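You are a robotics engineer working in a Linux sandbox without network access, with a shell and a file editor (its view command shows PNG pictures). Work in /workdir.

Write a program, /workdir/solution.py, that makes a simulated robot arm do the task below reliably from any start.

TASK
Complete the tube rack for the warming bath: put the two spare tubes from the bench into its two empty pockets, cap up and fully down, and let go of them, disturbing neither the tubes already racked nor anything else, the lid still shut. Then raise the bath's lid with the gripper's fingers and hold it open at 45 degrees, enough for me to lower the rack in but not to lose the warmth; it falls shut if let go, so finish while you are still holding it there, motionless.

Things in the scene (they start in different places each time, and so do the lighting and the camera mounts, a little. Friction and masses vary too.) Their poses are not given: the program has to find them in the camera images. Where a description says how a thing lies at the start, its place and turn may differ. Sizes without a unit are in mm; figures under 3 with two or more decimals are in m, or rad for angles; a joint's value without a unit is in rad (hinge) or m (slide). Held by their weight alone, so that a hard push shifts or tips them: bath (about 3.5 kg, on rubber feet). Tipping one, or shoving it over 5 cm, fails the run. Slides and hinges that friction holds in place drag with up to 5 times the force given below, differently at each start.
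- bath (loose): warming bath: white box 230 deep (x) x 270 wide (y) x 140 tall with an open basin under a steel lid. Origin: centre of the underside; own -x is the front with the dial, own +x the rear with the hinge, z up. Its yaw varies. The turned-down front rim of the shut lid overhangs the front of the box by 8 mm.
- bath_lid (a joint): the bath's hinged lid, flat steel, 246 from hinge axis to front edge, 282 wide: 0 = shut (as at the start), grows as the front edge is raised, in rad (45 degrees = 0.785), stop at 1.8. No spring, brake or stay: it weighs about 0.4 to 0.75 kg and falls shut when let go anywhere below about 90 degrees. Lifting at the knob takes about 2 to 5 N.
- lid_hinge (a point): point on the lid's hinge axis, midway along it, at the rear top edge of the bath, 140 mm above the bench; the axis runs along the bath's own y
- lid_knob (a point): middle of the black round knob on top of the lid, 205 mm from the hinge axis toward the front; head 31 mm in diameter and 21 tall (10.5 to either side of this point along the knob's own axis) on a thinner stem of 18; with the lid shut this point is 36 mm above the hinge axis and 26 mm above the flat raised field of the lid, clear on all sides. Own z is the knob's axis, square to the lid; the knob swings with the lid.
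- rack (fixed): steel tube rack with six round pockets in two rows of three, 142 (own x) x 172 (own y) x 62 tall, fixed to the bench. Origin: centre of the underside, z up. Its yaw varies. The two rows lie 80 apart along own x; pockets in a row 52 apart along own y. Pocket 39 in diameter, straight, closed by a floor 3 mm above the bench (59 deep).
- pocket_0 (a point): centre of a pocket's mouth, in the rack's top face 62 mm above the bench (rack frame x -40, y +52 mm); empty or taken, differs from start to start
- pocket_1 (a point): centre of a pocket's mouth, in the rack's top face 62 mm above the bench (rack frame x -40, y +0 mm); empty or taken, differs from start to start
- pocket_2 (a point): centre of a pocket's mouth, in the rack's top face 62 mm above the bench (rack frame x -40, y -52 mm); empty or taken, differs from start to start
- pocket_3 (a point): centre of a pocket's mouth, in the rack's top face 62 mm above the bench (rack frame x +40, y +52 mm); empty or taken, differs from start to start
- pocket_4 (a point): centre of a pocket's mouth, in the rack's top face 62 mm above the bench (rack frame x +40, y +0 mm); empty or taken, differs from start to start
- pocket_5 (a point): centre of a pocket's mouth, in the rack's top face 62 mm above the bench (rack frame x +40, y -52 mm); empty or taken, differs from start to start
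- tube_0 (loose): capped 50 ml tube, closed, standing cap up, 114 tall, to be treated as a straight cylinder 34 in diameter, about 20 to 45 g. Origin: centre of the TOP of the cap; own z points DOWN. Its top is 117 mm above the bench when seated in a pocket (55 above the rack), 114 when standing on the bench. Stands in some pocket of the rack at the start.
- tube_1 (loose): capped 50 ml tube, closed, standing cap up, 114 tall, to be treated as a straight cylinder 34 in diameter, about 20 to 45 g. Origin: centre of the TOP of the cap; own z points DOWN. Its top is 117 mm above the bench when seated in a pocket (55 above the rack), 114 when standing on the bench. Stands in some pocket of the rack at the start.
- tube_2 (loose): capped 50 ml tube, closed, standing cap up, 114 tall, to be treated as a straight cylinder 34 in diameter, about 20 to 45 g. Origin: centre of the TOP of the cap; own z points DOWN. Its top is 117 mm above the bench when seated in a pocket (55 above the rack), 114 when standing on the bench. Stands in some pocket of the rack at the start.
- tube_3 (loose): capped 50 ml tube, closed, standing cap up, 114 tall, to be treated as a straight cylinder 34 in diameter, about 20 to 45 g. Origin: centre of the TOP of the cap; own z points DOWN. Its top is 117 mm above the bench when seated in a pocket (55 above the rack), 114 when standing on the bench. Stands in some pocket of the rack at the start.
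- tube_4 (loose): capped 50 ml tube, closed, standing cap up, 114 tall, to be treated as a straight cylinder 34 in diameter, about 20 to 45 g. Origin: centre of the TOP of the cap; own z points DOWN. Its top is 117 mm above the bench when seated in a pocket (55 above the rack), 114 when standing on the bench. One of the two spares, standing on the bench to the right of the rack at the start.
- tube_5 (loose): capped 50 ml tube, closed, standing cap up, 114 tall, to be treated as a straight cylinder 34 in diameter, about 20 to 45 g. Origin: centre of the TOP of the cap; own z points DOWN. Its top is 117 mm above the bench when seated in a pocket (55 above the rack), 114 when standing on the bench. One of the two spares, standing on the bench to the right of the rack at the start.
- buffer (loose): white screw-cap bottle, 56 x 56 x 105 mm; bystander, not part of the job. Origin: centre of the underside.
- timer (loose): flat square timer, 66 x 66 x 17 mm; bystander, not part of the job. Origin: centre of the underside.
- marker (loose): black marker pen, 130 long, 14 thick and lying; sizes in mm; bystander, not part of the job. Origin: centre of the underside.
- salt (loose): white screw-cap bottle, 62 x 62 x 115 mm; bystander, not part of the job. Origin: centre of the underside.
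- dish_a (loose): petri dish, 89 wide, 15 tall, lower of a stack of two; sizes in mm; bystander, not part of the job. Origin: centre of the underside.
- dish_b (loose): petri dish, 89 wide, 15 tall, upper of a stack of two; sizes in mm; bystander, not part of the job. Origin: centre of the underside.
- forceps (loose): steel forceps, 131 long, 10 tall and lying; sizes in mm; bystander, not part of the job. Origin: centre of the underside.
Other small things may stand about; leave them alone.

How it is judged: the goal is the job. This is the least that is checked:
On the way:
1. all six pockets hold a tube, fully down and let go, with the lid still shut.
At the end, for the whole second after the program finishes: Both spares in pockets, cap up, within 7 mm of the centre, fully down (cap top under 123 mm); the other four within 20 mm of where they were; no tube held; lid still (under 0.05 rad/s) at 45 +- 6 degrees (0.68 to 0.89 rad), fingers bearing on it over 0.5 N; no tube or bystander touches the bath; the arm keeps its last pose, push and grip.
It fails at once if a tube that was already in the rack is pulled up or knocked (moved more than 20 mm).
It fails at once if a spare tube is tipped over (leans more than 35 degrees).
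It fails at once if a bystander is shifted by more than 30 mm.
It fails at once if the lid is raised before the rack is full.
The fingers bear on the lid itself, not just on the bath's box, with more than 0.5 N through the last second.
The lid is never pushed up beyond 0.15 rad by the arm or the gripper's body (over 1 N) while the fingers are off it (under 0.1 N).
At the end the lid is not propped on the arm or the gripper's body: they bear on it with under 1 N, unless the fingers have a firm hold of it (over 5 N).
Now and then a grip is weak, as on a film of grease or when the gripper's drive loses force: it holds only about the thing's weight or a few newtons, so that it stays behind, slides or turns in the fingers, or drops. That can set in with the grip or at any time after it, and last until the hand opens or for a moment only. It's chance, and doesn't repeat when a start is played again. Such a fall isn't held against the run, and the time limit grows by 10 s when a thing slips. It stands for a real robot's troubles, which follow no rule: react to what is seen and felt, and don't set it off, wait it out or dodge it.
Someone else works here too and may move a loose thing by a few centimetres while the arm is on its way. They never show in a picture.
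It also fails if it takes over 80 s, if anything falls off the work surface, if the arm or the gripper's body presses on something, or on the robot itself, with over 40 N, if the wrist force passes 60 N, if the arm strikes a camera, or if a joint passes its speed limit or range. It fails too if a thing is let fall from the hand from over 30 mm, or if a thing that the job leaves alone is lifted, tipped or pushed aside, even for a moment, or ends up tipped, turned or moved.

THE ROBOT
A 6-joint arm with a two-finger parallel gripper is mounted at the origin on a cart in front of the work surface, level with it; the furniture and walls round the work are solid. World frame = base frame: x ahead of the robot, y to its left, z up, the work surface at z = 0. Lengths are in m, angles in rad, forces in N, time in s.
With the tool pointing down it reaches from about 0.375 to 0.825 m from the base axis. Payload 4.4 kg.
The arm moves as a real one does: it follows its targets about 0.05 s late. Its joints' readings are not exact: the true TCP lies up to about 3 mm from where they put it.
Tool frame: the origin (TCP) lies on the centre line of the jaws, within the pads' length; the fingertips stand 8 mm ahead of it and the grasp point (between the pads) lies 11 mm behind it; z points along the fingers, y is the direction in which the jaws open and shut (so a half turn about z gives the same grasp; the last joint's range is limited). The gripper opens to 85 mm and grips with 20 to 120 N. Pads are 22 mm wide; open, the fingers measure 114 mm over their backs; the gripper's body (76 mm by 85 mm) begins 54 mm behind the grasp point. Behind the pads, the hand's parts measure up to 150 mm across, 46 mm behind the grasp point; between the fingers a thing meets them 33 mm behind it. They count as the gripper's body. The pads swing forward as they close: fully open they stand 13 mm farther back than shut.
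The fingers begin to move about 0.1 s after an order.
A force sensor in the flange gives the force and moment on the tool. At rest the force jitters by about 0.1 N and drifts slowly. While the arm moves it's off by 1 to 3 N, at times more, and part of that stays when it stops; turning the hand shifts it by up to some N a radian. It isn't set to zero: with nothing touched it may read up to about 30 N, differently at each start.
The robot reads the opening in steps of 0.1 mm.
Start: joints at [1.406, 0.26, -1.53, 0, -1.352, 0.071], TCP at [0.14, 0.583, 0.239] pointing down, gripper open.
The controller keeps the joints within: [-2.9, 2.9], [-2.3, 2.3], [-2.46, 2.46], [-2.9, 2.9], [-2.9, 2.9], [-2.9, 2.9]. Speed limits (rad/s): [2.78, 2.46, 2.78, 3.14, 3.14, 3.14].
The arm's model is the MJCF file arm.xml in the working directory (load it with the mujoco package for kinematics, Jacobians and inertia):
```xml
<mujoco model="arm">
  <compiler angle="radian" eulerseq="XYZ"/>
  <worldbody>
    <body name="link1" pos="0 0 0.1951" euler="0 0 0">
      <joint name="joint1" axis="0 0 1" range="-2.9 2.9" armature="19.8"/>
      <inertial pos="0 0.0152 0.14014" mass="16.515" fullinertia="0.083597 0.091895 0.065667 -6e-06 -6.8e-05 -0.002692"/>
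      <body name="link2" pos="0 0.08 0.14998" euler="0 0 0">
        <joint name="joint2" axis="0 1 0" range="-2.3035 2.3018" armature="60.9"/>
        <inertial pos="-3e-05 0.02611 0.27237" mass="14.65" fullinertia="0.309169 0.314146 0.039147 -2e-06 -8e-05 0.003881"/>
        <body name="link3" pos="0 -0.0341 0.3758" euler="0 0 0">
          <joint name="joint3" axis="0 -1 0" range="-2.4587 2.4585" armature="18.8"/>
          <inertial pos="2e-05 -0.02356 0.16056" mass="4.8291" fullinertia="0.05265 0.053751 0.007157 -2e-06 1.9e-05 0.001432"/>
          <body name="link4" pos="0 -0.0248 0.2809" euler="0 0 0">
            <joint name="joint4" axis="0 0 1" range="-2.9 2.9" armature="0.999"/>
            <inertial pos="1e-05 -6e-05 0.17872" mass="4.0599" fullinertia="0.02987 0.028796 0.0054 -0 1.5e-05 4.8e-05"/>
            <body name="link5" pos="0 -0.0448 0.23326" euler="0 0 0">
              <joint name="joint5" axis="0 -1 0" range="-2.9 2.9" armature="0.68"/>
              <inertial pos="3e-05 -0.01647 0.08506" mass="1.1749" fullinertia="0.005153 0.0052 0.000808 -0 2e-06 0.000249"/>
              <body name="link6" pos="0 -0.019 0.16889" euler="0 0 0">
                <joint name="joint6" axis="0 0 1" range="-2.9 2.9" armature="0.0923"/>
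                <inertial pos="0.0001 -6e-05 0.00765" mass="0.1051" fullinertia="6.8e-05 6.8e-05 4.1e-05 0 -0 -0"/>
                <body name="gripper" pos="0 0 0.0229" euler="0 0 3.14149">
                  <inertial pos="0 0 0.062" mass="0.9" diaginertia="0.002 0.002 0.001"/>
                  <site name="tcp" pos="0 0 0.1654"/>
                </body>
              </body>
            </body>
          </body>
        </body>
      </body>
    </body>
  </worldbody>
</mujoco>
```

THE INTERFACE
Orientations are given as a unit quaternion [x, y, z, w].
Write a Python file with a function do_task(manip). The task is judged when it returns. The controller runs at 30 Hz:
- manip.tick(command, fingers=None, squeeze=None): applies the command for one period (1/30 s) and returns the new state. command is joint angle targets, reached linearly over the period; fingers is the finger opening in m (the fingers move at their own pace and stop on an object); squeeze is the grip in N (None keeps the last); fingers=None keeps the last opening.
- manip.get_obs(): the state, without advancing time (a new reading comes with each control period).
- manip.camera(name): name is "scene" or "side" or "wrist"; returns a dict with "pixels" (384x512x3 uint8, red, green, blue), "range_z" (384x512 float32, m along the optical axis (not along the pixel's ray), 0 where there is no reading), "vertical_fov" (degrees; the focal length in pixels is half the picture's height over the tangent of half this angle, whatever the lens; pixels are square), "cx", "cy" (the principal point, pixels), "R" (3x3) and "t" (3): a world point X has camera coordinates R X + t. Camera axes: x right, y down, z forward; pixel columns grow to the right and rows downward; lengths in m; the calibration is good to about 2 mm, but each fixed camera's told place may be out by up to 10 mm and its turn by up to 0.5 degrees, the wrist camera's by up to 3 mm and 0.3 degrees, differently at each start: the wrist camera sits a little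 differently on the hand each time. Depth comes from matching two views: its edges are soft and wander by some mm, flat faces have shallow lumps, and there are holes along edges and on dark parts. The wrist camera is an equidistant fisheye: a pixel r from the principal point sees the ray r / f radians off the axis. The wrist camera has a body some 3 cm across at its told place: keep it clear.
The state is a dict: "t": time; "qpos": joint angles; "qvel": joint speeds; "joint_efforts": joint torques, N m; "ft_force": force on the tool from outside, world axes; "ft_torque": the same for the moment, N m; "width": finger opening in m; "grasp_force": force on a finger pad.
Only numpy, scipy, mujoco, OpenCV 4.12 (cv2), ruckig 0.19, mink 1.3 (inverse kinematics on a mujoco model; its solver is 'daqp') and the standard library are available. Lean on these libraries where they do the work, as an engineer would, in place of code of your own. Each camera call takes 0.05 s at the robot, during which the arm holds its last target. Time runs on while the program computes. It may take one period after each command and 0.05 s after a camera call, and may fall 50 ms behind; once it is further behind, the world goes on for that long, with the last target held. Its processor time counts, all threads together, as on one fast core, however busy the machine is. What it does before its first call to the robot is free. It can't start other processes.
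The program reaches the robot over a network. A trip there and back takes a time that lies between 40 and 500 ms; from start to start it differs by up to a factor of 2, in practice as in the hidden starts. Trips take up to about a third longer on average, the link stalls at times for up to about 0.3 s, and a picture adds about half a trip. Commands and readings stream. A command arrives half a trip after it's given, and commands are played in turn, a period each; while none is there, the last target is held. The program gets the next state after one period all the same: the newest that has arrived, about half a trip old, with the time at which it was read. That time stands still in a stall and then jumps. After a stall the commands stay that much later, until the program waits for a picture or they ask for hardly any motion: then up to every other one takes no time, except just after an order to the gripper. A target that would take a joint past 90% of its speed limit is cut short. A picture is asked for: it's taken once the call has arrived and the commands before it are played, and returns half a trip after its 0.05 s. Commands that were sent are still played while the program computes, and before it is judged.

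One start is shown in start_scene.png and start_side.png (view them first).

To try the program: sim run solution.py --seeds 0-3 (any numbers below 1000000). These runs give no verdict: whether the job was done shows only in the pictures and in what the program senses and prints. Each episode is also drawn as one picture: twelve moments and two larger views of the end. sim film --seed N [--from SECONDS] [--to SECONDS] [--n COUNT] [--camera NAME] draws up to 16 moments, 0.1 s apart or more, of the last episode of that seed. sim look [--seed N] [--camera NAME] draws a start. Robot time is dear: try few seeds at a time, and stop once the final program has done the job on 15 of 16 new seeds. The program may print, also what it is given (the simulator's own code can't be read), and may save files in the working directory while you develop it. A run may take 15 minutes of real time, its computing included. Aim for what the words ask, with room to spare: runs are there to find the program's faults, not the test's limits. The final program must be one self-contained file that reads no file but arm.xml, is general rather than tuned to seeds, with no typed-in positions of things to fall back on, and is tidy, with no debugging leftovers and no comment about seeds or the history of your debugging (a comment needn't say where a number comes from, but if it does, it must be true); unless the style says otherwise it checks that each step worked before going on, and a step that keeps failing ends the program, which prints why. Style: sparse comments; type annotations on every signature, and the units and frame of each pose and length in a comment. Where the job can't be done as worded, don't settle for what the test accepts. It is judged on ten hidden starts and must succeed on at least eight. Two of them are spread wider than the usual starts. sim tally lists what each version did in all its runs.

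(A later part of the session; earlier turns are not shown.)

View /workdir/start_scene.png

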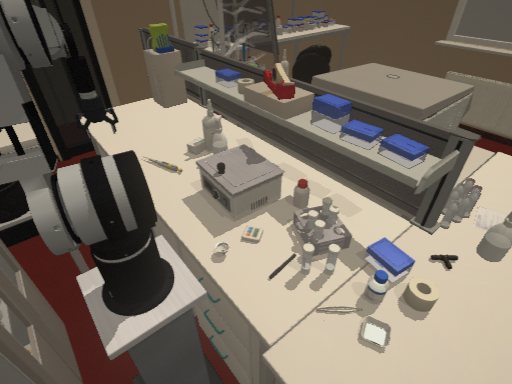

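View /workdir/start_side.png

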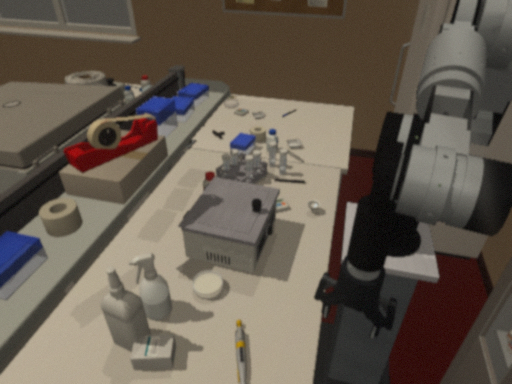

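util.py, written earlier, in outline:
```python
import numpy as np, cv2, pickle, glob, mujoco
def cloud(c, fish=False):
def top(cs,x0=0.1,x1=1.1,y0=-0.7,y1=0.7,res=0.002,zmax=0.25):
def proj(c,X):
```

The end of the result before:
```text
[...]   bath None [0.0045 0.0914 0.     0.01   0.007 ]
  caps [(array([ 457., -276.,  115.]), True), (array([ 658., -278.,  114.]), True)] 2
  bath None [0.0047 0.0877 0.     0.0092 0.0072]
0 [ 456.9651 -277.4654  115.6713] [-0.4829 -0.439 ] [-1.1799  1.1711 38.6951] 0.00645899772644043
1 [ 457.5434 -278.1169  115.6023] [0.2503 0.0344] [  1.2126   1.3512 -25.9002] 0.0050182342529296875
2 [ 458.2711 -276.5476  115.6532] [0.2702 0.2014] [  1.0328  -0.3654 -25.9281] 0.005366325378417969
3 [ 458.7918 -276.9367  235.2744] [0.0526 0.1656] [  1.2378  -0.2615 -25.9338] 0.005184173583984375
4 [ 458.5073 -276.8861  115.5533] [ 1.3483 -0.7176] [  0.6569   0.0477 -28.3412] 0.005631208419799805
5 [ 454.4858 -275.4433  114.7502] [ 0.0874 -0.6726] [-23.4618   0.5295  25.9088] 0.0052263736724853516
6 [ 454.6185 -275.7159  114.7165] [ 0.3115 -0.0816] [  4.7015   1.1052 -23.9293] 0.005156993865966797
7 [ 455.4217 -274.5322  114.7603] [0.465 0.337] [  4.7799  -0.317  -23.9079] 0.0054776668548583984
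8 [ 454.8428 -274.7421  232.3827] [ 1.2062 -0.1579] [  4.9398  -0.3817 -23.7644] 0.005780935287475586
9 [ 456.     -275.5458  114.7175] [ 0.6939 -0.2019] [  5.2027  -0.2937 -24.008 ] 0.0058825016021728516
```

```bash
cd /workdir; cat > src/c_move.py <<'E'
# ---------------------------------------------------------------- moving

GRASP_BEHIND_TCP = 0.011  # m
MAX_HEADING = np.radians(155)  # either side of the outward direction, for the last joint's range
JOINT_RANGE = np.array([2.8, 2.2, 2.36, 2.8, 2.8, 2.8])  # rad, short of the controller's limits
JOINT_SPEED = np.array([1.3, 1.0, 1.2, 1.8, 1.8, 2.0])  # rad/s
JOINT_ACCELERATION = np.array([2.8, 2.0, 2.8, 5.0, 5.0, 6.0])  # rad/s^2
# The three heavy joints as a load (inertia, viscous drag) on a PID servo, fitted to logged torques.
LOAD_INERTIA = np.array([21.0, 63.0, 20.0, 0.0, 0.0, 0.0])
LOAD_DRAG = np.array([14.0, 40.0, 29.0, 0.0, 0.0, 0.0])
SERVO_P = np.array([5000.0, 8500.0, 5500.0, 1.0, 1.0, 1.0])
SERVO_I = np.array([18000.0, 42000.0, 19000.0, 0.0, 0.0, 0.0])
SERVO_D = np.array([700.0, 900.0, 310.0, 0.0, 0.0, 0.0])


def hand_pose(point: Array, heading: float, tilt: float) -> Array:
    return np.array([*point, heading, tilt])


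def shifted(pose: Array, offset: Array) -> Array:
    return pose + np.r_[offset, 0.0, 0.0]


def hand_axes(pose: Array) -> Array:
    """The tool's axes in the world, for one hand pose or a stack of them."""
    ch, sh, ct, st = np.cos(pose[..., 3]), np.sin(pose[..., 3]), np.cos(pose[..., 4]), np.sin(pose[..., 4])
    rows = [[ch * ct, sh, ch * st], [sh * ct, -ch, sh * st], [st, 0 * ch, -ct]]
    return np.moveaxis(np.array(rows), (0, 1), (-2, -1))


def outward(point: Array) -> float:
    return float(np.arctan2(point[1], point[0]))


def usable_heading(point: Array, heading: float) -> float:
    return outward(point) + wrap(heading - outward(point))


def sweep(start: Array, goal: Array, count: int = 13) -> Array:
    """Hand poses along a path that turns about the robot's base."""
    share = np.linspace(0, 1, count)
    poses = start + share[:, None] * (goal - start)
    radius = np.interp(share, [0, 1], [np.hypot(*start[:2]), np.hypot(*goal[:2])])
    bearing = np.interp(share, [0, 1], [outward(start), outward(goal)])
    poses[:, 0], poses[:, 1] = radius * np.cos(bearing), radius * np.sin(bearing)
    return poses


class Kinematics:
    def __init__(self) -> None:
        self.config = mink.Configuration(mujoco.MjModel.from_xml_path("arm.xml"))
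        self.task = mink.FrameTask("tcp", "site", 1.0, 0.3, lm_damping=1e-3)

    def forward(self, q: Array) -> tuple[Array, Array]:
        """The grasp point (m, world) and the tool's axes."""
        self.config.update(q)
        frame = self.config.get_transform_frame_to_world("tcp", "site").as_matrix()
        return frame[:3, 3] - GRASP_BEHIND_TCP * frame[:3, 2], frame[:3, :3]

    def inverse(self, pose: Array, seed: Optional[Array] = None) -> Optional[Array]:
        if seed is None:
            seed = np.array([outward(pose), 0.0, -1.8, 0.0, -1.3, outward(pose) - pose[3]])
        axes = hand_axes(pose)
        self.config.update(np.clip(seed, -JOINT_RANGE, JOINT_RANGE))
        self.task.set_target(mink.SE3.from_rotation_and_translation(
            mink.SO3.from_matrix(axes), pose[:3] + GRASP_BEHIND_TCP * axes[:, 2]))
        for _ in range(25):
            step = mink.solve_ik(self.config, [self.task], 1.0, "daqp", damping=1e-5)
            self.config.integrate_inplace(step * min(1.0, 0.4 / (np.abs(step).max() + 1e-9)), 1.0)
            if np.linalg.norm(self.task.compute_error(self.config)) < 2e-5:
                q = self.config.q.copy()
                return q if np.all(np.abs(q) < JOINT_RANGE) and q[4] < -0.2 else None
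        return None

    def along(self, poses: Array, seed: Optional[Array] = None) -> Optional[Array]:
        path = []
        for pose in poses:
            seed = self.inverse(pose, seed)
            if seed is None:
                return None
            path.append(seed)
        return np.array(path)


def progress(speed: float, acceleration: float) -> Array:
    """A smooth run from 0 to 1, one value per control period."""
    request = ruckig.InputParameter(1)
    request.current_position, request.target_position = [0.0], [1.0]
    request.max_velocity, request.max_acceleration = [speed], [acceleration]
    request.max_jerk = [acceleration / 0.15]
    run = ruckig.Trajectory(1)
    ruckig.Ruckig(1).calculate(request, run)
    times = np.linspace(0, run.duration, int(np.ceil(run.duration / DT)) + 1)
    shares = np.array([run.at_time(t)[0][0] for t in times])
    return np.convolve(np.pad(shares, 2, mode="edge"), np.ones(3) / 3, mode="valid")


class Arm:
    def __init__(self, manip: Any, kinematics: Kinematics) -> None:
        self.manip, self.kinematics = manip, kinematics
        self.state = manip.get_obs()
        self.q = np.array(self.state["qpos"])
        point, axes = kinematics.forward(self.q)
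        self.pose = hand_pose(point, usable_heading(point, np.arctan2(axes[0, 1], -axes[1, 1])),
                              np.arctan2(axes[2, 0], -axes[2, 2]))
        self.opening = float(self.state["width"])  # m
        self.lead, self.lead_sum = np.zeros(6), np.zeros(6)

    def send(self, q: Array, load: Array | float = 0.0, **grip: float) -> None:
        """One period. The target leads by what the servos need to supply load (N m) without lagging."""
        self.lead = ((load + SERVO_D / DT * self.lead - SERVO_I * self.lead_sum)
                     / (SERVO_D / DT + SERVO_P + SERVO_I * DT))
        self.lead_sum += self.lead * DT
        self.q = q
        self.state = self.manip.tick(q + self.lead, **grip)

    def hold(self, seconds: float) -> None:
        for _ in range(round(seconds / DT)):
            self.send(self.q)

    def settle(self, tolerance: float = 0.003, patience: float = 0.6) -> None:
        """Waits until the readings show the hand at rest within tolerance (m) of its target."""
        self.hold(2 * DT)
        for _ in range(round(patience / DT)):
            point, _ = self.kinematics.forward(self.state["qpos"])
            if np.linalg.norm(point - self.pose[:3]) < tolerance and np.abs(self.state["qvel"]).max() < 0.015:
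                return
            self.send(self.q)

    def force(self, seconds: float = 0.1) -> Array:
        readings = []
        for _ in range(round(seconds / DT)):
            self.send(self.q)
            readings.append(self.state["ft_force"])
        return np.mean(readings, axis=0)

    def set_fingers(self, opening: float, wait: bool = False) -> None:
        self.opening = opening
        self.send(self.q, fingers=opening)
        for _ in range(45 if wait else 0):
            if abs(self.state["width"] - opening) < 0.002:
                return
            self.send(self.q)

    def grip(self, squeeze: float, size: float) -> bool:
        """Closes the fingers; true if they firmly hold something of the given size (m)."""
        self.opening = size
        self.send(self.q, fingers=0.0, squeeze=squeeze)
        pressing = 0
        for _ in range(50):
            self.send(self.q)
            pressing += self.state["grasp_force"] > 0.7 * squeeze or self.state["width"] < size - 0.01
            if pressing == 4:
                break
        return self.holds(size) and self.state["grasp_force"] > 0.5 * squeeze

    def holds(self, size: float) -> bool:
        return abs(self.state["width"] - size) < 0.005

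    def follow(self, poses: Array, speed: float = 0.6, acceleration: float = 1.5,
               stop: Optional[Callable[[], bool]] = None, brake: float = 0.25) -> bool:
        """Runs through hand poses (limits in m/s and m/s^2). If stop() turns true, brakes along the
        path within brake (s) and returns false."""
        path = self.kinematics.along(poses[1:], self.q)
        if path is None:
            raise TaskFailed("the arm cannot reach along a planned path")
        knots = np.linspace(0, 1, len(poses))
        joints, hand = CubicSpline(knots, np.vstack([self.q, path])), CubicSpline(knots, poses)
        rate = np.abs(joints(knots, 1)).max(0) + 1e-6
        length = np.linalg.norm(hand(knots, 1)[:, :3], axis=1).max() + 1e-6
        shares = progress(min(speed / length, np.min(JOINT_SPEED / rate), 10.0),
                          min(acceleration / length, np.min(JOINT_ACCELERATION / rate), 50.0))
        targets = joints(shares)
        velocities = np.gradient(targets, DT, axis=0)
        loads = LOAD_INERTIA * np.gradient(velocities, DT, axis=0) + LOAD_DRAG * velocities
        for i in range(1, len(shares)):
            self.send(targets[i], loads[i])
            if stop is not None and stop():
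                share = shares[i]
                for fade in np.linspace(1, 0, round(brake / DT) + 2)[1:-1]:
                    share = min(1.0, share + fade * (shares[i] - shares[i - 1]))
                    self.send(joints(share))
                self.pose = hand(share)
                return False
        self.pose = poses[-1].copy()
        return True

    def straight(self, goal: Array, speed: float = 0.4, acceleration: float = 1.0,
                 stop: Optional[Callable[[], bool]] = None, brake: float = 0.25) -> bool:
        return self.follow(np.linspace(self.pose, goal, 6), speed, acceleration, stop, brake)

    def feel(self, goal: Array, speed: float, limit: float) -> bool:
        """Moves straight to goal, unless the hand meets more than limit (N) on the way."""
        unloaded = self.force()

        def touched() -> bool:
            return bool(np.linalg.norm(self.state["ft_force"] - unloaded) > limit)

        return self.straight(goal, speed, 0.5, touched, brake=0.0) and self.stays_clear(touched)

    def stays_clear(self, touched: Callable[[], bool]) -> bool:
        for _ in range(6):
            self.send(self.q)
            if touched():
                return False
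        return True


def hand_spheres(opening: float) -> Array:
    """Spheres [x, y, z, radius] round the hand, camera and wrist (m, tool axes at the grasp point)."""
    half, back = opening / 2, 0.013 * (opening / 0.085) ** 2
    finger = [[x, half + 0.007, z - back, 0.008] for x in (-0.004, 0.004) for z in (0.012, 0.0, -0.012)]
    finger += [[0, half + 0.015, -0.026 - back, 0.015], [0, half + 0.021, -0.040 - back, 0.016],
               [0, half / 2 + 0.02, -0.06, 0.021], [0, 0.048 + half / 5, -0.062, 0.018],
               [0, 0.052, -0.085, 0.019]]
    body = [[0, 0, -0.095, 0.044], [0, 0, -0.13, 0.044], [0, 0, -0.17, 0.04], [0, 0, -0.21, 0.038],
            [0, 0, -0.25, 0.038], [0, 0, -0.29, 0.038], [0, 0, -0.346, 0.085],
            [0.076, 0.012, -0.124, 0.022], [0.05, 0.006, -0.13, 0.02]]
    return np.vstack([finger, np.array(finger) * [1, -1, 1, 1], body])


class Obstacles:
    """What the hand must keep clear of: seen surfaces, and upright tubes given by their caps."""

    FAR = 0.03  # m; larger gaps are not told apart

    def __init__(self, points: Array, caps: list[Array]) -> None:
        self.tree = cKDTree(points, balanced_tree=False)
        self.caps = caps

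    def gap(self, centres: Array, radius: float) -> Array:
        gap = self.tree.query(centres, distance_upper_bound=radius + self.FAR)[0]
        gap = np.minimum(gap, centres[..., 2] + 0.01)
        for cap in self.caps:
            beside, above = flat_distance(centres, cap) - TUBE_RADIUS, centres[..., 2] - cap[2]
            gap = np.minimum(gap, np.hypot(np.maximum(beside, 0), np.maximum(above, 0)))
        return np.minimum(gap - radius, self.FAR)

    def clearance(self, poses: Array, opening: float, load: Optional[Array] = None) -> Array:
        """Least gap (m) at each hand pose; load holds further spheres, as in hand_spheres."""
        spheres = hand_spheres(opening) if load is None else np.vstack([hand_spheres(opening), load])
        centres = poses[..., None, :3] + spheres[:, :3] @ np.swapaxes(hand_axes(poses), -1, -2)
        return np.min([self.gap(centres[..., spheres[:, 3] == radius, :], radius).min(-1)
                       for radius in np.unique(spheres[:, 3])], axis=0)


def thin(points: Array, cell: float) -> Array:
    keys = np.floor(points / cell).astype(np.int64) @ np.array([1 << 40, 1 << 20, 1])
    return points[np.unique(keys, return_index=True)[1]].astype(float)


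def over_bench(points: Array) -> Array:
    x, y, z = points.T
    return points[(x > 0.25) & (x < 1.0) & (np.abs(y) < 0.8) & (z > 0.025) & (z < 0.7)]


def shelf_front(points: Array) -> Optional[float]:
    """World x (m) of the front of whatever overhangs the bench, if anything does."""
    high = points[(points[:, 2] > 0.25) & (points[:, 0] > 0.55) & (np.abs(points[:, 1]) < 0.4)]
    return float(np.percentile(high[:, 0], 1)) if len(high) > 100 else None


E
cat > src/d_job.py <<'E'
# ---------------------------------------------------------------- the job

TUBE_SQUEEZE, KNOB_SQUEEZE = 20.0, 45.0  # N
WIDE_OPENING, PICK_OPENING, RELEASE_OPENING = 0.085, 0.07, 0.043  # m
GRIP_DEPTH = 0.015  # m from the cap's top down to the grasp point
GRIP_HEIGHT = TUBE_LENGTH - GRIP_DEPTH  # m from the tube's foot up to the grasp point
CARRY_FOOT, ENTRY_FOOT, AIM_FOOT = 0.150, 0.128, 0.090  # m: the tube's foot above the bench
MIN_GAP = 0.003  # m


class Retry(Exception):
    """A step went wrong in a way that a fresh look and another try can mend."""


@dataclass
class Held:
    cap: Array  # m, tool axes at the grasp point: centre of the cap's top
    axis: Array  # tool axes, from cap to foot
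    seen_axis: Array  # the same as the depth picture gave it, with that picture's error

    def foot(self) -> Array:
        return self.cap + TUBE_LENGTH * self.axis

    def spheres(self) -> Array:
        return np.array([[*(self.cap + along * self.axis), TUBE_RADIUS] for along in (0.06, 0.08, 0.097)])


@dataclass
class Transfer:
    pick_heading: float  # rad
    place_heading: float  # rad
    tilt: float  # rad
    setback: Array  # m, world: where the tube starts down, from the pocket's axis


def upright_poses(foot: Array, headings: Array, tilt: float, lifts: Array) -> Array:
    """Hand poses holding an upright tube, by heading and by offset (m) of its foot from a point."""
    poses = np.empty((len(headings), len(lifts), 5))
    poses[..., :3] = foot + GRIP_HEIGHT * UP + lifts
    poses[..., 3], poses[..., 4] = headings[:, None], tilt
    return poses


def headings_at(point: Array) -> Array:
    return outward(point) + np.linspace(-MAX_HEADING, MAX_HEADING, 32)


class Job:
    def __init__(self, manip: Any) -> None:
        kinematics = Kinematics()
        self.manip, self.kinematics = manip, kinematics
        self.arm = Arm(manip, kinematics)
        self.depth_gain = 1.0
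        self.camera_slip = 0.0  # m along the jaws: the wrist camera's told place less its true one
        shot = manip.camera("wrist")
        point, axes = kinematics.forward(self.arm.q)
        self.camera_axes = axes.T @ shot["R"].T  # tool frame
        self.camera_place = axes.T @ (-shot["R"].T @ shot["t"] - point)  # m, tool axes at the grasp point
        self.room = [self.levelled(View(manip.camera(name), False)) for name in ("scene", "side")]
        self.obstacles = Obstacles(thin(np.vstack(self.room), 0.01), [])
        self.rack: Optional[Rack] = None
        self.racked: dict[int, Array] = {}  # m, world: caps by pocket
        self.spares: list[Array] = []  # m, world: caps
        self.lid_middle: Optional[Array] = None  # m, world

    @staticmethod
    def levelled(view: View) -> Array:
        """A fixed camera's points over the bench, with their heights taken from the bench it sees."""
        centre, normal = fit_plane(view.bench_points())
        points = view.solid_points()
        points[:, 2] = (points - centre) @ normal
        return thin(over_bench(points), 0.008)

    def look(self) -> View:
        self.arm.settle()
        shot = self.manip.camera("wrist")
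        jaw_axis = self.camera_axes[1]
        return View({**shot, "t": shot["t"] + self.camera_slip * jaw_axis}, True, self.depth_gain)

    def hand_in(self, view: View) -> tuple[Array, Array]:
        """The grasp point (m, world) and the tool's axes when a wrist picture was taken."""
        axes = view.rotation.T @ self.camera_axes.T
        return view.origin - axes @ (self.camera_place - [0, self.camera_slip, 0]), axes

    def pose_seeing(self, point: Array, heading: float, tilt: float, height: float, ahead: float) -> Array:
        """The hand pose at a height (m) that has a point ahead (rad) of the camera's axis."""
        axes = hand_axes(hand_pose(point, heading, tilt))
        ray = axes @ self.camera_axes @ [0, -np.sin(ahead), np.cos(ahead)]
        offset = axes @ self.camera_place
        camera = point + ray * (height + offset[2] - point[2]) / ray[2]
        return hand_pose(camera - offset, heading, tilt)

    def travel(self, goal: Array, held: Optional[Held] = None) -> None:
        """Moves to a hand pose, bowing the path up and toward the robot as far as obstacles demand."""
        direct = sweep(self.arm.pose, goal)
        bow = np.sin(np.linspace(0, np.pi, len(direct)))[:, None]
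        load = None if held is None else held.spheres()
        options = []
        for back, up in ((0, 0), (0, 0.04), (0.04, 0), (0.05, 0.05), (0.1, 0.03), (0.08, 0.12), (-0.05, 0.04)):
            poses = direct + bow * [-back, 0, up, 0, 0]
            gaps = self.obstacles.clearance(poses, self.arm.opening, load)
            if self.kinematics.along(poses[1:], self.arm.q) is not None:
                options.append((gaps[1:-1].min(), poses))
                if gaps[1:-1].min() >= min(0.02, gaps[0], gaps[-1]) - 1e-4:
                    break
        gap, poses = max(options, key=lambda option: option[0], default=(-1.0, direct))
        if gap < 0:
            raise TaskFailed("found no clear path for the hand")
        if not self.arm.follow(poses, stop=None if held is None else self.tube_lost):
            raise Retry("the tube fell from the fingers")

    def tube_lost(self) -> bool:
        return not self.arm.holds(2 * TUBE_RADIUS)

    # -- the bench

    def overlook(self, y: float) -> View:
        """A view of the whole depth of the bench around world y (m)."""
        self.travel(hand_pose(np.array([0.38, y, 0.45]), 0.0, np.radians(26)))
        return self.look()

    def map_obstacles(self, view: View) -> None:
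        near = view.solid_points()[::2]
        near = over_bench(near[np.linalg.norm(near - self.arm.pose[:3], axis=1) > 0.13])
        front = shelf_front(near)
        clouds = [near]
        for points in self.room:
            told = shelf_front(points)
            error = 0.0 if front is None or told is None else np.clip(told - front, -0.015, 0.015)
            aside = np.abs(points[:, 1] - view.origin[1]) > 0.45
            clouds.append(points[(points[:, 2] > 0.21) | aside] - [error, 0, 0])
        points = thin(np.vstack(clouds), 0.006)
        modelled = self.rack.covers(points, 0.008) & (points[:, 2] < 0.14)
        for cap in self.spares:
            modelled |= (flat_distance(points, cap) < 0.03) & (points[:, 2] < 0.14)
        points = points[~modelled]
        face = np.mgrid[-1:1:15j, -1:1:18j].reshape(2, -1).T * RACK_HALF
        # Surfaces are seen from above only, so they are given some thickness.
        points = np.vstack([points, points - 0.015 * UP, points - 0.03 * UP, self.rack.to_world(face)])
        self.obstacles = Obstacles(thin(points, 0.006), [*self.racked.values(), *self.spares])

    def survey(self) -> None:
        """Finds the rack, which pockets are taken, and the spare tubes."""
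        self.arm.set_fingers(WIDE_OPENING)
        usual = -0.15 if self.rack is None else self.rack.centre[1] - 0.06
        for y in (usual, usual - 0.15, usual + 0.15):
            view = self.overlook(y)
            if self.rack is None:
                view = self.first_find_rack(view)
            if self.rack is not None and self.count_tubes(view):
                self.map_obstacles(view)
                return
        raise TaskFailed("cannot find the rack" if self.rack is None else "cannot find a tube for each pocket")

    def first_find_rack(self, view: View) -> View:
        """Finds the rack and, from its known size, the scale of the depth readings."""
        bench = np.median(view.bench_points()[:, 2])
        self.depth_gain *= view.origin[2] / (view.origin[2] - bench)
        view = View(view.shot, True, self.depth_gain)
        lid = find_bath(view)
        self.lid_middle = self.lid_middle if lid is None else lid[0]
        rack = find_rack(view)
        if rack is not None:
            rack, size, agreement = refine_rack(view, rack, (0.006, 0.004, 0.003, 0.002))
            if agreement > 0.25:
                self.depth_gain /= size
                view = View(view.shot, True, self.depth_gain)
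                self.rack = refine_rack(view, rack, (0.004, 0.002))[0]
        return view

    def count_tubes(self, view: View) -> bool:
        caps = find_caps(view, np.array([0.2, -0.75]), np.array([0.85, 0.35]))
        self.racked = {pocket: cap for pocket, mouth in enumerate(self.rack.mouths())
                       for cap in caps if flat_distance(cap, mouth) < 0.012}
        self.spares = [cap for cap in caps if not self.rack.covers(cap, 0.0) and stands_alone(view, cap)]
        self.spares.sort(key=lambda cap: flat_distance(cap, self.rack.centre))
        return len(self.racked) + len(self.spares) == len(POCKETS)

    # -- the tubes

    def plan_pick(self, cap: Array, tilt: float, wanted: float) -> Optional[float]:
        """The heading, near a wanted one, from which a standing tube is clear to take."""
        headings = headings_at(cap)
        poses = upright_poses(cap * [1, 1, 0], headings, tilt, np.outer([0, 0.05, CARRY_FOOT], UP))
        gaps = self.obstacles.clearance(poses, PICK_OPENING).min(1)
        for i in np.argsort(0.004 * np.abs(headings - wanted) - np.minimum(gaps, 0.022))[:12]:
            if gaps[i] > MIN_GAP and self.kinematics.along(poses[i]) is not None:
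                return headings[i]
        return None

    def plan_transfer(self, cap: Array, mouth: Array) -> Transfer:
        """Chooses how to hold the tube so that the hand fits between the racked tubes and the shelf."""
        headings, foot = headings_at(mouth), mouth * [1, 1, 0]
        options = []
        for tilt in np.radians([0, 12, 24, 34, 44]):
            for back in (0.0, 0.025):
                setback = -back * direction(self.rack.yaw)
                lifts = np.array([0.003 * UP, 0.045 * UP, AIM_FOOT * UP, ENTRY_FOOT * UP + setback])
                poses = upright_poses(foot, headings, tilt, lifts)
                gaps = self.obstacles.clearance(poses, RELEASE_OPENING).min(1)
                costs = (0.005 * tilt + 0.12 * back + 0.001 * np.abs(headings - outward(mouth))
                         - np.minimum(gaps, 0.016))
                options += [(costs[i], tilt, setback, poses[i]) for i in np.flatnonzero(gaps > MIN_GAP)]
            if options and min(option[0] for option in options) < 0.005 * tilt - 0.014:
                break
        for _, tilt, setback, poses in sorted(options, key=lambda option: option[0])[:25]:
            if self.kinematics.along(poses) is not None:
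                heading = self.plan_pick(cap, tilt, poses[0, 3])
                if heading is not None:
                    return Transfer(heading, poses[0, 3], tilt, setback)
        raise TaskFailed("found no way to hold the tube that keeps the hand clear")

    def see_standing(self, view: View, expected: Array) -> Array:
        caps = [cap for cap in find_caps(view, expected - 0.09, expected + 0.09)
                if not self.rack.covers(cap, 0.0)]
        nearest = min(caps, key=lambda cap: flat_distance(cap, expected), default=None)
        top = None if nearest is None else fit_disc(view, nearest, UP, TUBE_RADIUS, 0.006, bright=True)
        if top is None or flat_distance(top[0], expected) > 0.015:
            raise Retry("the tube is no longer where it was")
        return top[0]

    def pick(self, cap: Array, heading: float, tilt: float) -> Held:
        arm = self.arm
        arm.set_fingers(PICK_OPENING)
        self.travel(hand_pose(cap + 0.045 * UP, heading, tilt))
        cap = self.see_standing(self.look(), cap)
        if not arm.feel(hand_pose(cap - GRIP_DEPTH * UP, heading, tilt), 0.12, 8.0):
            raise Retry("the hand touched something on its way to the tube")
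        top = fit_disc(self.look(), cap, UP, TUBE_RADIUS, 0.015, bright=True)
        if top is None or flat_distance(top[0], cap) > 0.01:
            raise Retry("the tube is no longer where it was")
        if flat_distance(top[0], cap) > 0.002:
            arm.straight(hand_pose(top[0] - GRIP_DEPTH * UP, heading, tilt), 0.05, 0.3)
            arm.settle()
        if not arm.grip(TUBE_SQUEEZE, 2 * TUBE_RADIUS):
            raise Retry("no firm grip on the tube")
        view = self.look()
        point, axes = self.hand_in(view)
        top = fit_disc(view, top[0], UP, TUBE_RADIUS, 0.008, bright=True)
        if top is None:
            raise Retry("cannot see the tube in the fingers")
        # The jaws centre the tube, so any offset seen along them is the camera's.
        in_hand = axes.T @ (top[0] - point)
        self.camera_slip += in_hand[1]
        return Held(in_hand * [1, 0, 1], -axes[2], -top[1] @ axes)

    def recheck(self, view: View, held: Held) -> tuple[Held, bool]:
        """How the tube now lies in the hand, and whether it has slipped."""
        point, axes = self.hand_in(view)
        top = None if self.tube_lost() else fit_disc(view, point + axes @ held.cap, -axes @ held.axis,
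                                                      TUBE_RADIUS, 0.02, bright=True)
        if top is None:
            raise Retry("the tube has slipped from the fingers")
        cap, seen_axis = axes.T @ (top[0] - point), -top[1] @ axes
        turned = angle_between(seen_axis, held.seen_axis) > np.radians(2.5)
        slipped = turned or np.linalg.norm(cap - held.cap) > 0.002
        if turned:
            return Held(cap, seen_axis, seen_axis), True
        return Held(cap, held.axis, held.seen_axis), slipped

    def pose_holding(self, held: Held, foot: Array, heading: float) -> Array:
        """The hand pose that has the held tube upright with its foot at a point."""
        pose = hand_pose(foot, heading, -np.arctan2(held.axis[0], held.axis[2]))
        return shifted(pose, -hand_axes(pose) @ held.foot())

    def see_rack(self, view: View, reaches: tuple[float, ...], least: float) -> bool:
        rack, _, agreement = refine_rack(view, self.rack, reaches)
        if agreement > least and flat_distance(rack.centre, self.rack.centre) < 2 * reaches[0]:
            self.rack = rack
            return True
        return False

    def rack_viewpoint(self, held: Held, heading: float) -> Array:
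        holding = self.pose_holding(held, CARRY_FOOT * UP, heading)
        for ahead in (0.1, 0.25, -0.05):
            ideal = self.pose_seeing(self.rack.centre, heading, holding[4], holding[2], ahead)
            for back in (0.0, 0.03, 0.06, 0.09, 0.12):
                pose = shifted(ideal, np.array([-back, 0, 0]))
                if (self.obstacles.clearance(pose, self.arm.opening, held.spheres()) > 0.018
                        and self.kinematics.inverse(pose) is not None):
                    return pose
        return shifted(self.pose_holding(held, self.rack.centre * [1, 1, 0], heading),
                       np.array([-0.06, 0, CARRY_FOOT + 0.03]))

    def insert(self, held: Held, pocket: int, plan: Transfer) -> None:
        arm, heading = self.arm, plan.place_heading
        self.travel(self.rack_viewpoint(held, heading), held)
        view = self.look()
        held, _ = self.recheck(view, held)
        self.see_rack(view, (0.005, 0.003, 0.002), 0.2)

        def over_pocket(foot_height: float, offset: Array | float = 0.0) -> Array:
            foot = self.rack.mouths()[pocket] + (foot_height - RACK_TOP) * UP + offset
            return self.pose_holding(held, foot, heading)

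        self.travel(over_pocket(ENTRY_FOOT, plan.setback), held)
        arm.straight(over_pocket(AIM_FOOT), 0.15, 0.5)
        angles = np.arange(6) * np.pi / 3
        for nudge in [np.zeros(3), np.zeros(3), *(0.003 * direction(angle) for angle in angles)]:
            view = self.look()
            held, _ = self.recheck(view, held)
            self.see_rack(view, (0.003, 0.002), 0.15)
            arm.straight(over_pocket(RACK_TOP + 0.004, nudge), 0.06, 0.25)
            arm.settle(0.001, 0.4)
            if arm.feel(over_pocket(RACK_TOP - 0.004, nudge), 0.01, 4.0):
                break
            arm.straight(over_pocket(RACK_TOP + 0.02), 0.1, 0.5)
        else:
            raise TaskFailed("the tube will not enter its pocket")
        floor = RACK_TOP - POCKET_DEPTH
        if arm.feel(over_pocket(floor + 0.006, nudge), 0.07, 10.0):
            arm.feel(over_pocket(floor + 0.001, nudge), 0.012, 4.0)
        arm.set_fingers(RELEASE_OPENING, wait=True)
        arm.follow(np.array([arm.pose, *np.linspace(over_pocket(0.035), over_pocket(0.065), 2)]), 0.2, 0.8)

    def confirm_seated(self, pocket: int) -> None:
        view, mouth = self.look(), self.rack.mouths()[pocket]
        top = fit_disc(view, mouth + (SEATED_TOP - RACK_TOP) * UP, UP, TUBE_RADIUS, 0.006, bright=True)
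        if top is None or flat_distance(top[0], mouth) > 0.008:
            raise Retry("the tube is not in its pocket")
        if top[0][2] - mouth[2] > SEATED_TOP - RACK_TOP + 0.005:
            raise TaskFailed("the tube is stuck part of the way down its pocket")
        self.racked[pocket] = top[0]

    def rack_one(self) -> None:
        mouths = self.rack.mouths()
        pocket = max(set(range(len(POCKETS))) - set(self.racked), key=lambda i: mouths[i, 0])
        cap = self.spares.pop(0)
        self.obstacles.caps = [*self.racked.values(), *self.spares]
        plan = self.plan_transfer(cap, mouths[pocket])
        held = self.pick(cap, plan.pick_heading, plan.tilt)
        if not self.arm.straight(shifted(self.arm.pose, CARRY_FOOT * UP), stop=self.tube_lost):
            raise Retry("the tube stayed behind")
        held, _ = self.recheck(self.look(), held)
        self.insert(held, pocket, plan)
        self.confirm_seated(pocket)
        self.obstacles.caps = [*self.racked.values(), *self.spares]

    def withdraw(self) -> None:
        """Lets go and lifts the hand clear of the tubes."""
        self.arm.set_fingers(max(self.arm.opening, RELEASE_OPENING), wait=True)
        if self.arm.pose[2] < 0.16:
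            self.arm.straight(shifted(self.arm.pose, (0.165 - self.arm.pose[2]) * UP), 0.25)

    def fill_rack(self) -> None:
        self.survey()
        failures = 0
        while len(self.racked) < len(POCKETS):
            try:
                self.rack_one()
            except Retry as trouble:
                failures += 1
                if failures > 4:
                    raise TaskFailed(f"racking keeps failing: {trouble}") from None
                print(f"trying again: {trouble}")
                self.withdraw()
                self.survey()

    # -- the lid

    def survey_bath(self) -> Bath:
        self.arm.set_fingers(PICK_OPENING)
        for y in (0.25, 0.0):
            if self.lid_middle is None:
                lid = find_bath(self.overlook(y))
                self.lid_middle = None if lid is None else lid[0]
        for _ in range(3 if self.lid_middle is not None else 0):
            self.travel(self.pose_seeing(self.lid_middle, 0.0, np.radians(18), 0.39, 0.2))
            view = self.look()
            self.lid_middle, bath = find_bath(view) or (self.lid_middle, None)
            if bath is not None:
                self.map_obstacles(view)
                return bath
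        raise TaskFailed("cannot find the bath's lid and knob")

    @staticmethod
    def swung(pose: Array, bath: Bath, angle: float) -> Array:
        """A hand pose carried round the hinge by an angle (rad) of opening."""
        point = bath.hinge() + Rotation.from_rotvec(angle * bath.axis()).apply(pose[:3] - bath.hinge())
        return hand_pose(point, pose[3], pose[4] - angle * np.sign(np.cos(pose[3] - bath.yaw)))

    def plan_lid(self, bath: Bath) -> Array:
        """The hand pose on the knob whose swing stays farthest from the shelf and within reach."""
        options = []
        for side in (1, -1):
            for lean in np.radians([0, 8, 16, 24, 32]):
                heading = usable_heading(bath.knob, bath.yaw + (side < 0) * np.pi)
                grasp = hand_pose(bath.knob + 0.003 * UP, heading, side * lean)
                poses = np.array([shifted(grasp, 0.05 * UP)]
                                 + [self.swung(grasp, bath, a) for a in np.linspace(0, LID_GOAL + 0.06, 5)])
                gap = self.obstacles.clearance(poses[2:], 2 * KNOB_RADIUS).min()
                options.append((0.01 * abs(lean - 0.14) + 0.008 * (side < 0) - gap, gap, poses))
        for _, gap, poses in sorted(options, key=lambda option: option[0]):
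            if gap > MIN_GAP and self.kinematics.along(poses) is not None:
                return poses[1]
        raise TaskFailed("the hand has no room to swing the lid open")

    def see_knob(self, expected: Array, within: float) -> Array:
        top = fit_disc(self.look(), expected + KNOB_HALF_HEIGHT * UP, UP, KNOB_RADIUS, 0.008, bright=False)
        if top is None or flat_distance(top[0], expected) > within:
            raise Retry("the knob is no longer where it was")
        return top[0] - KNOB_HALF_HEIGHT * UP

    def lid_angle(self, bath: Bath, expected: float) -> Optional[float]:
        """The lid's opening (rad), if it is seen near the expected one."""
        points = self.look().points[::3, ::3].reshape(-1, 3).astype(float) - bath.hinge()
        frame = Rotation.from_euler("ZY", [bath.yaw, expected]).as_matrix()
        x, y, z = (points @ frame).T
        on_lid = (x > -0.17) & (x < -0.05) & (np.abs(y) < 0.1) & (np.abs(z - 0.005) < 0.025)
        if on_lid.sum() < 300:
            return None
        normal = fit_plane(points[on_lid])[1]
        return float(np.arctan2(normal @ direction(bath.yaw), normal[2]))

    def swing(self, bath: Bath, start: float, end: float) -> bool:
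        """Turns the gripped lid between two openings (rad), yielding to forces across the arc."""
        arm = self.arm
        unloaded, first, give = arm.force(), arm.pose, np.zeros(3)
        span = abs(end - start) + 1e-6
        for share in progress(0.35 / span, 0.5 / span):
            pose = self.swung(first, bath, share * (end - start))
            tangent = np.cross(bath.axis(), pose[:3] - bath.hinge())
            across = arm.state["ft_force"] - unloaded
            across -= tangent * (across @ tangent) / (tangent @ tangent)
            strain = np.linalg.norm(across) + 1e-9
            give += 2e-4 * DT * max(strain - 5.0, 0.0) * across / strain
            q = self.kinematics.inverse(shifted(pose, give), arm.q)
            if q is None or strain > 40:
                raise TaskFailed("the lid cannot be swung any farther")
            arm.pose = shifted(pose, give)
            arm.send(q)
            if not arm.holds(2 * KNOB_RADIUS):
                return False
        return True

    def raise_lid(self) -> None:
        arm = self.arm
        bath = self.survey_bath()
        grasp = self.plan_lid(bath)
        self.travel(shifted(grasp, 0.05 * UP))
        knob = self.see_knob(bath.knob, 0.007)
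        grasp, bath = shifted(grasp, knob - bath.knob), Bath(knob, bath.yaw)
        if not arm.feel(grasp, 0.08, 8.0):
            raise Retry("the hand touched something on its way to the knob")
        self.see_knob(bath.knob, 0.005)
        if not arm.grip(KNOB_SQUEEZE, 2 * KNOB_RADIUS):
            raise Retry("no firm grip on the knob")
        turned = 0.0
        target = LID_GOAL
        for _ in range(4):
            if not self.swing(bath, turned, target):
                raise Retry("the knob slipped from the fingers")
            turned = target
            arm.hold(0.4)
            angle = self.lid_angle(bath, turned)
            if angle is None or not arm.holds(2 * KNOB_RADIUS):
                raise Retry("the knob slipped from the fingers")
            if abs(angle - LID_GOAL) < np.radians(1.5):
                print(f"holding the lid at {np.degrees(angle):.1f} degrees")
                return
            target += LID_GOAL - angle
        raise TaskFailed("the lid does not stay at 45 degrees")

    def open_lid(self) -> None:
        for _ in range(4):
            try:
                return self.raise_lid()
            except Retry as trouble:
                print(f"trying again: {trouble}")
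                self.arm.set_fingers(PICK_OPENING, wait=True)
                self.arm.straight(shifted(self.arm.pose, 0.04 * UP), 0.2)
        raise TaskFailed("raising the lid keeps failing")


def do_task(manip: Any) -> None:
    cv2.setNumThreads(1)
    try:
        job = Job(manip)
        job.fill_rack()
        job.open_lid()
    except TaskFailed as reason:
        print(f"stopped: {reason}")
E
cat > src/z_dev.py <<'E'

import pickle, time, traceback, os
np.set_printoptions(linewidth=200,suppress=True,precision=4)
class Rec:
    def __init__(s,m): s.m=m; s.log=[]; s.pics=[]; s.ev=[]
    def get_obs(s): return s.m.get_obs()
    def tick(s,q,**k):
        o=s.m.tick(q,**k); s.log.append((np.array(q),k,o,JOB[0].arm.q.copy() if JOB else q)); return o
    def camera(s,n):
        c=s.m.camera(n); s.pics.append((n,len(s.log),c)); return c
JOB=[];REC=[]
def now(): return REC[0].log[-1][2]['t'] if REC[0].log else 0
def trace(cls,name,fmt):
    f=getattr(cls,name)
    def g(self,*a,**k):
        if cls is Job and not JOB: JOB.append(self)
        r=f(self,*a,**k); s=fmt(self,a,r)
        REC[0].ev.append((name,len(REC[0].log),len(REC[0].pics)))
        if s is not None: print(f'{now():.1f} [{len(REC[0].log)},{len(REC[0].pics)-1}] {name}',s)
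        return r
    setattr(cls,name,g)
mm=lambda x:(np.array(x)*1000).round(1)
trace(Job,'survey',lambda s,a,r:f'rack {mm(s.rack.centre)} {np.degrees(s.rack.yaw):.1f} racked {list(s.racked)} spares {mm(s.spares).tolist()} gain {s.depth_gain:.4f}')
trace(Job,'plan_transfer',lambda s,a,r:f'mouth {mm(a[1])} {np.degrees([r.pick_heading,r.place_heading,r.tilt]).round()} {mm(r.setback)}')
trace(Job,'pick',lambda s,a,r:f'{mm(r.cap)} err {np.degrees(angle_between(r.axis,r.seen_axis)):.1f} slip {mm(s.camera_slip)}')
trace(Job,'recheck',lambda s,a,r:f'{mm(r[0].cap)} {r[1]} F {s.arm.state["grasp_force"]:.0f}')
trace(Job,'see_rack',lambda s,a,r:f'{r} {mm(s.rack.centre)} {np.degrees(s.rack.yaw):.2f}')
trace(Arm,'feel',lambda s,a,r:None if r else 'TOUCH at '+str(mm(s.pose[:3])))
trace(Job,'confirm_seated',lambda s,a,r:f'{mm(s.racked[a[0]]-s.rack.mouths()[a[0]])}')
trace(Job,'survey_bath',lambda s,a,r:f'{mm(r.knob)} {np.degrees(r.yaw):.1f}')
trace(Job,'plan_lid',lambda s,a,r:f'{np.degrees(r[3:]).round()}')
trace(Job,'see_knob',lambda s,a,r:f'{mm(r)}')
trace(Job,'swing',lambda s,a,r:f'{r}')
trace(Job,'lid_angle',lambda s,a,r:f'{r and np.degrees(r)}')
_do=do_task
def do_task(manip):
    JOB.clear();REC.clear();r=Rec(manip);REC.append(r)
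    try: _do(r)
    except Exception: print(traceback.format_exc())
    fn=f'data/r_{int(time.time()*1000)}.pkl';print('end',now(),fn)
    pickle.dump((r.log,r.pics,r.ev),open(fn,'wb'))
E
cat > mk.sh <<'E'
cat src/a_head.py src/b_see.py src/c_move.py src/d_job.py > solution.py; cat solution.py src/z_dev.py > dev.py
E
sh mk.sh; sim run dev.py --seeds 1
```

```text
seed 1: ran (38.47 s, 0.17 s of it while the program computed)
  peaks (forces smoothed over 0.04 s; joint_speed as a share of its limit): {'wrist_N': 7.32, 'joint_speed': 0.63}
  printed:
    3.5 [92,3] survey rack [522.3 -20.8  64. ] 25.8 racked [0, 1, 3, 5] spares [[453.8, -272.8, 115.8], [655.7, -274.3, 114.9]] gain 0.9979
    3.5 [92,3] plan_transfer mouth [558.3  -3.5  64. ] [-46. -45.   0.] [-0. -0. -0.]
    8.3 [218,6] pick [  1.2  -0.  -15.8] err 0.7 slip -0.1
    9.6 [252,7] recheck [  1.1  -0.1 -15.6] False F 21
    11.2 [297,8] recheck [  1.2  -0.1 -15.7] False F 21
    11.2 [297,8] see_rack True [525.1 -22.5  63.8] 25.63
    13.0 [345,9] recheck [  1.2   0.3 -15.7] False F 21
    13.0 [345,9] see_rack True [525.4 -23.1  63.6] 25.64
    18.8 [515,10] confirm_seated [-0.8  0.9 55.5]
    18.8 [515,10] plan_transfer mouth [511.8 -87.3  63.6] [-148.  -35.    0.] [-0. -0. -0.]
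    22.8 [623,13] pick [  0.2   0.  -15.8] err 0.3 slip -0.0
    24.1 [657,14] recheck [  0.4  -0.2 -13.6] True F 25
    26.0 [709,15] recheck [  0.4  -0.2 -13.6] False F 25
    26.0 [709,15] see_rack True [524.9 -22.5  63.9] 25.65
    27.8 [757,16] recheck [  0.4  -0.2 -13.6] False F 25
    27.8 [757,16] see_rack True [524.6 -22.1  64. ] 25.74
    33.6 [927,17] confirm_seated [-0.9 -0.1 55.1]
    stopped: cannot find the bath's lid and knob
    end 36.9833 data/r_1799219443215.pkl
seed 1 drawn, picture: /workdir/pics/film_5_1.png
1 run
```

View /workdir/pics/film_5_1.png

```bash
cd /workdir; cat > show.py <<'E'
import sys,pickle,glob,cv2,numpy as np
from util import cloud
fn=sys.argv[1] if sys.argv[1].endswith('pkl') else sorted(glob.glob('data/r_*'))[int(sys.argv[1])]
log,pics,ev=pickle.load(open(fn,'rb'));ims=[]
for i in sys.argv[2:]:
  n,k,c=pics[int(i)];P,ok=cloud(c,n=='wrist');h=cv2.applyColorMap(np.clip((P[...,2]+0.01)/0.3*255,0,255).astype(np.uint8),cv2.COLORMAP_TURBO);h[~ok]=0
  ims.append(np.vstack([c['pixels'][...,::-1],h]))
cv2.imwrite('m.png',np.hstack(ims))
E
python show.py -1 9 10 -1
```

View /workdir/m.png

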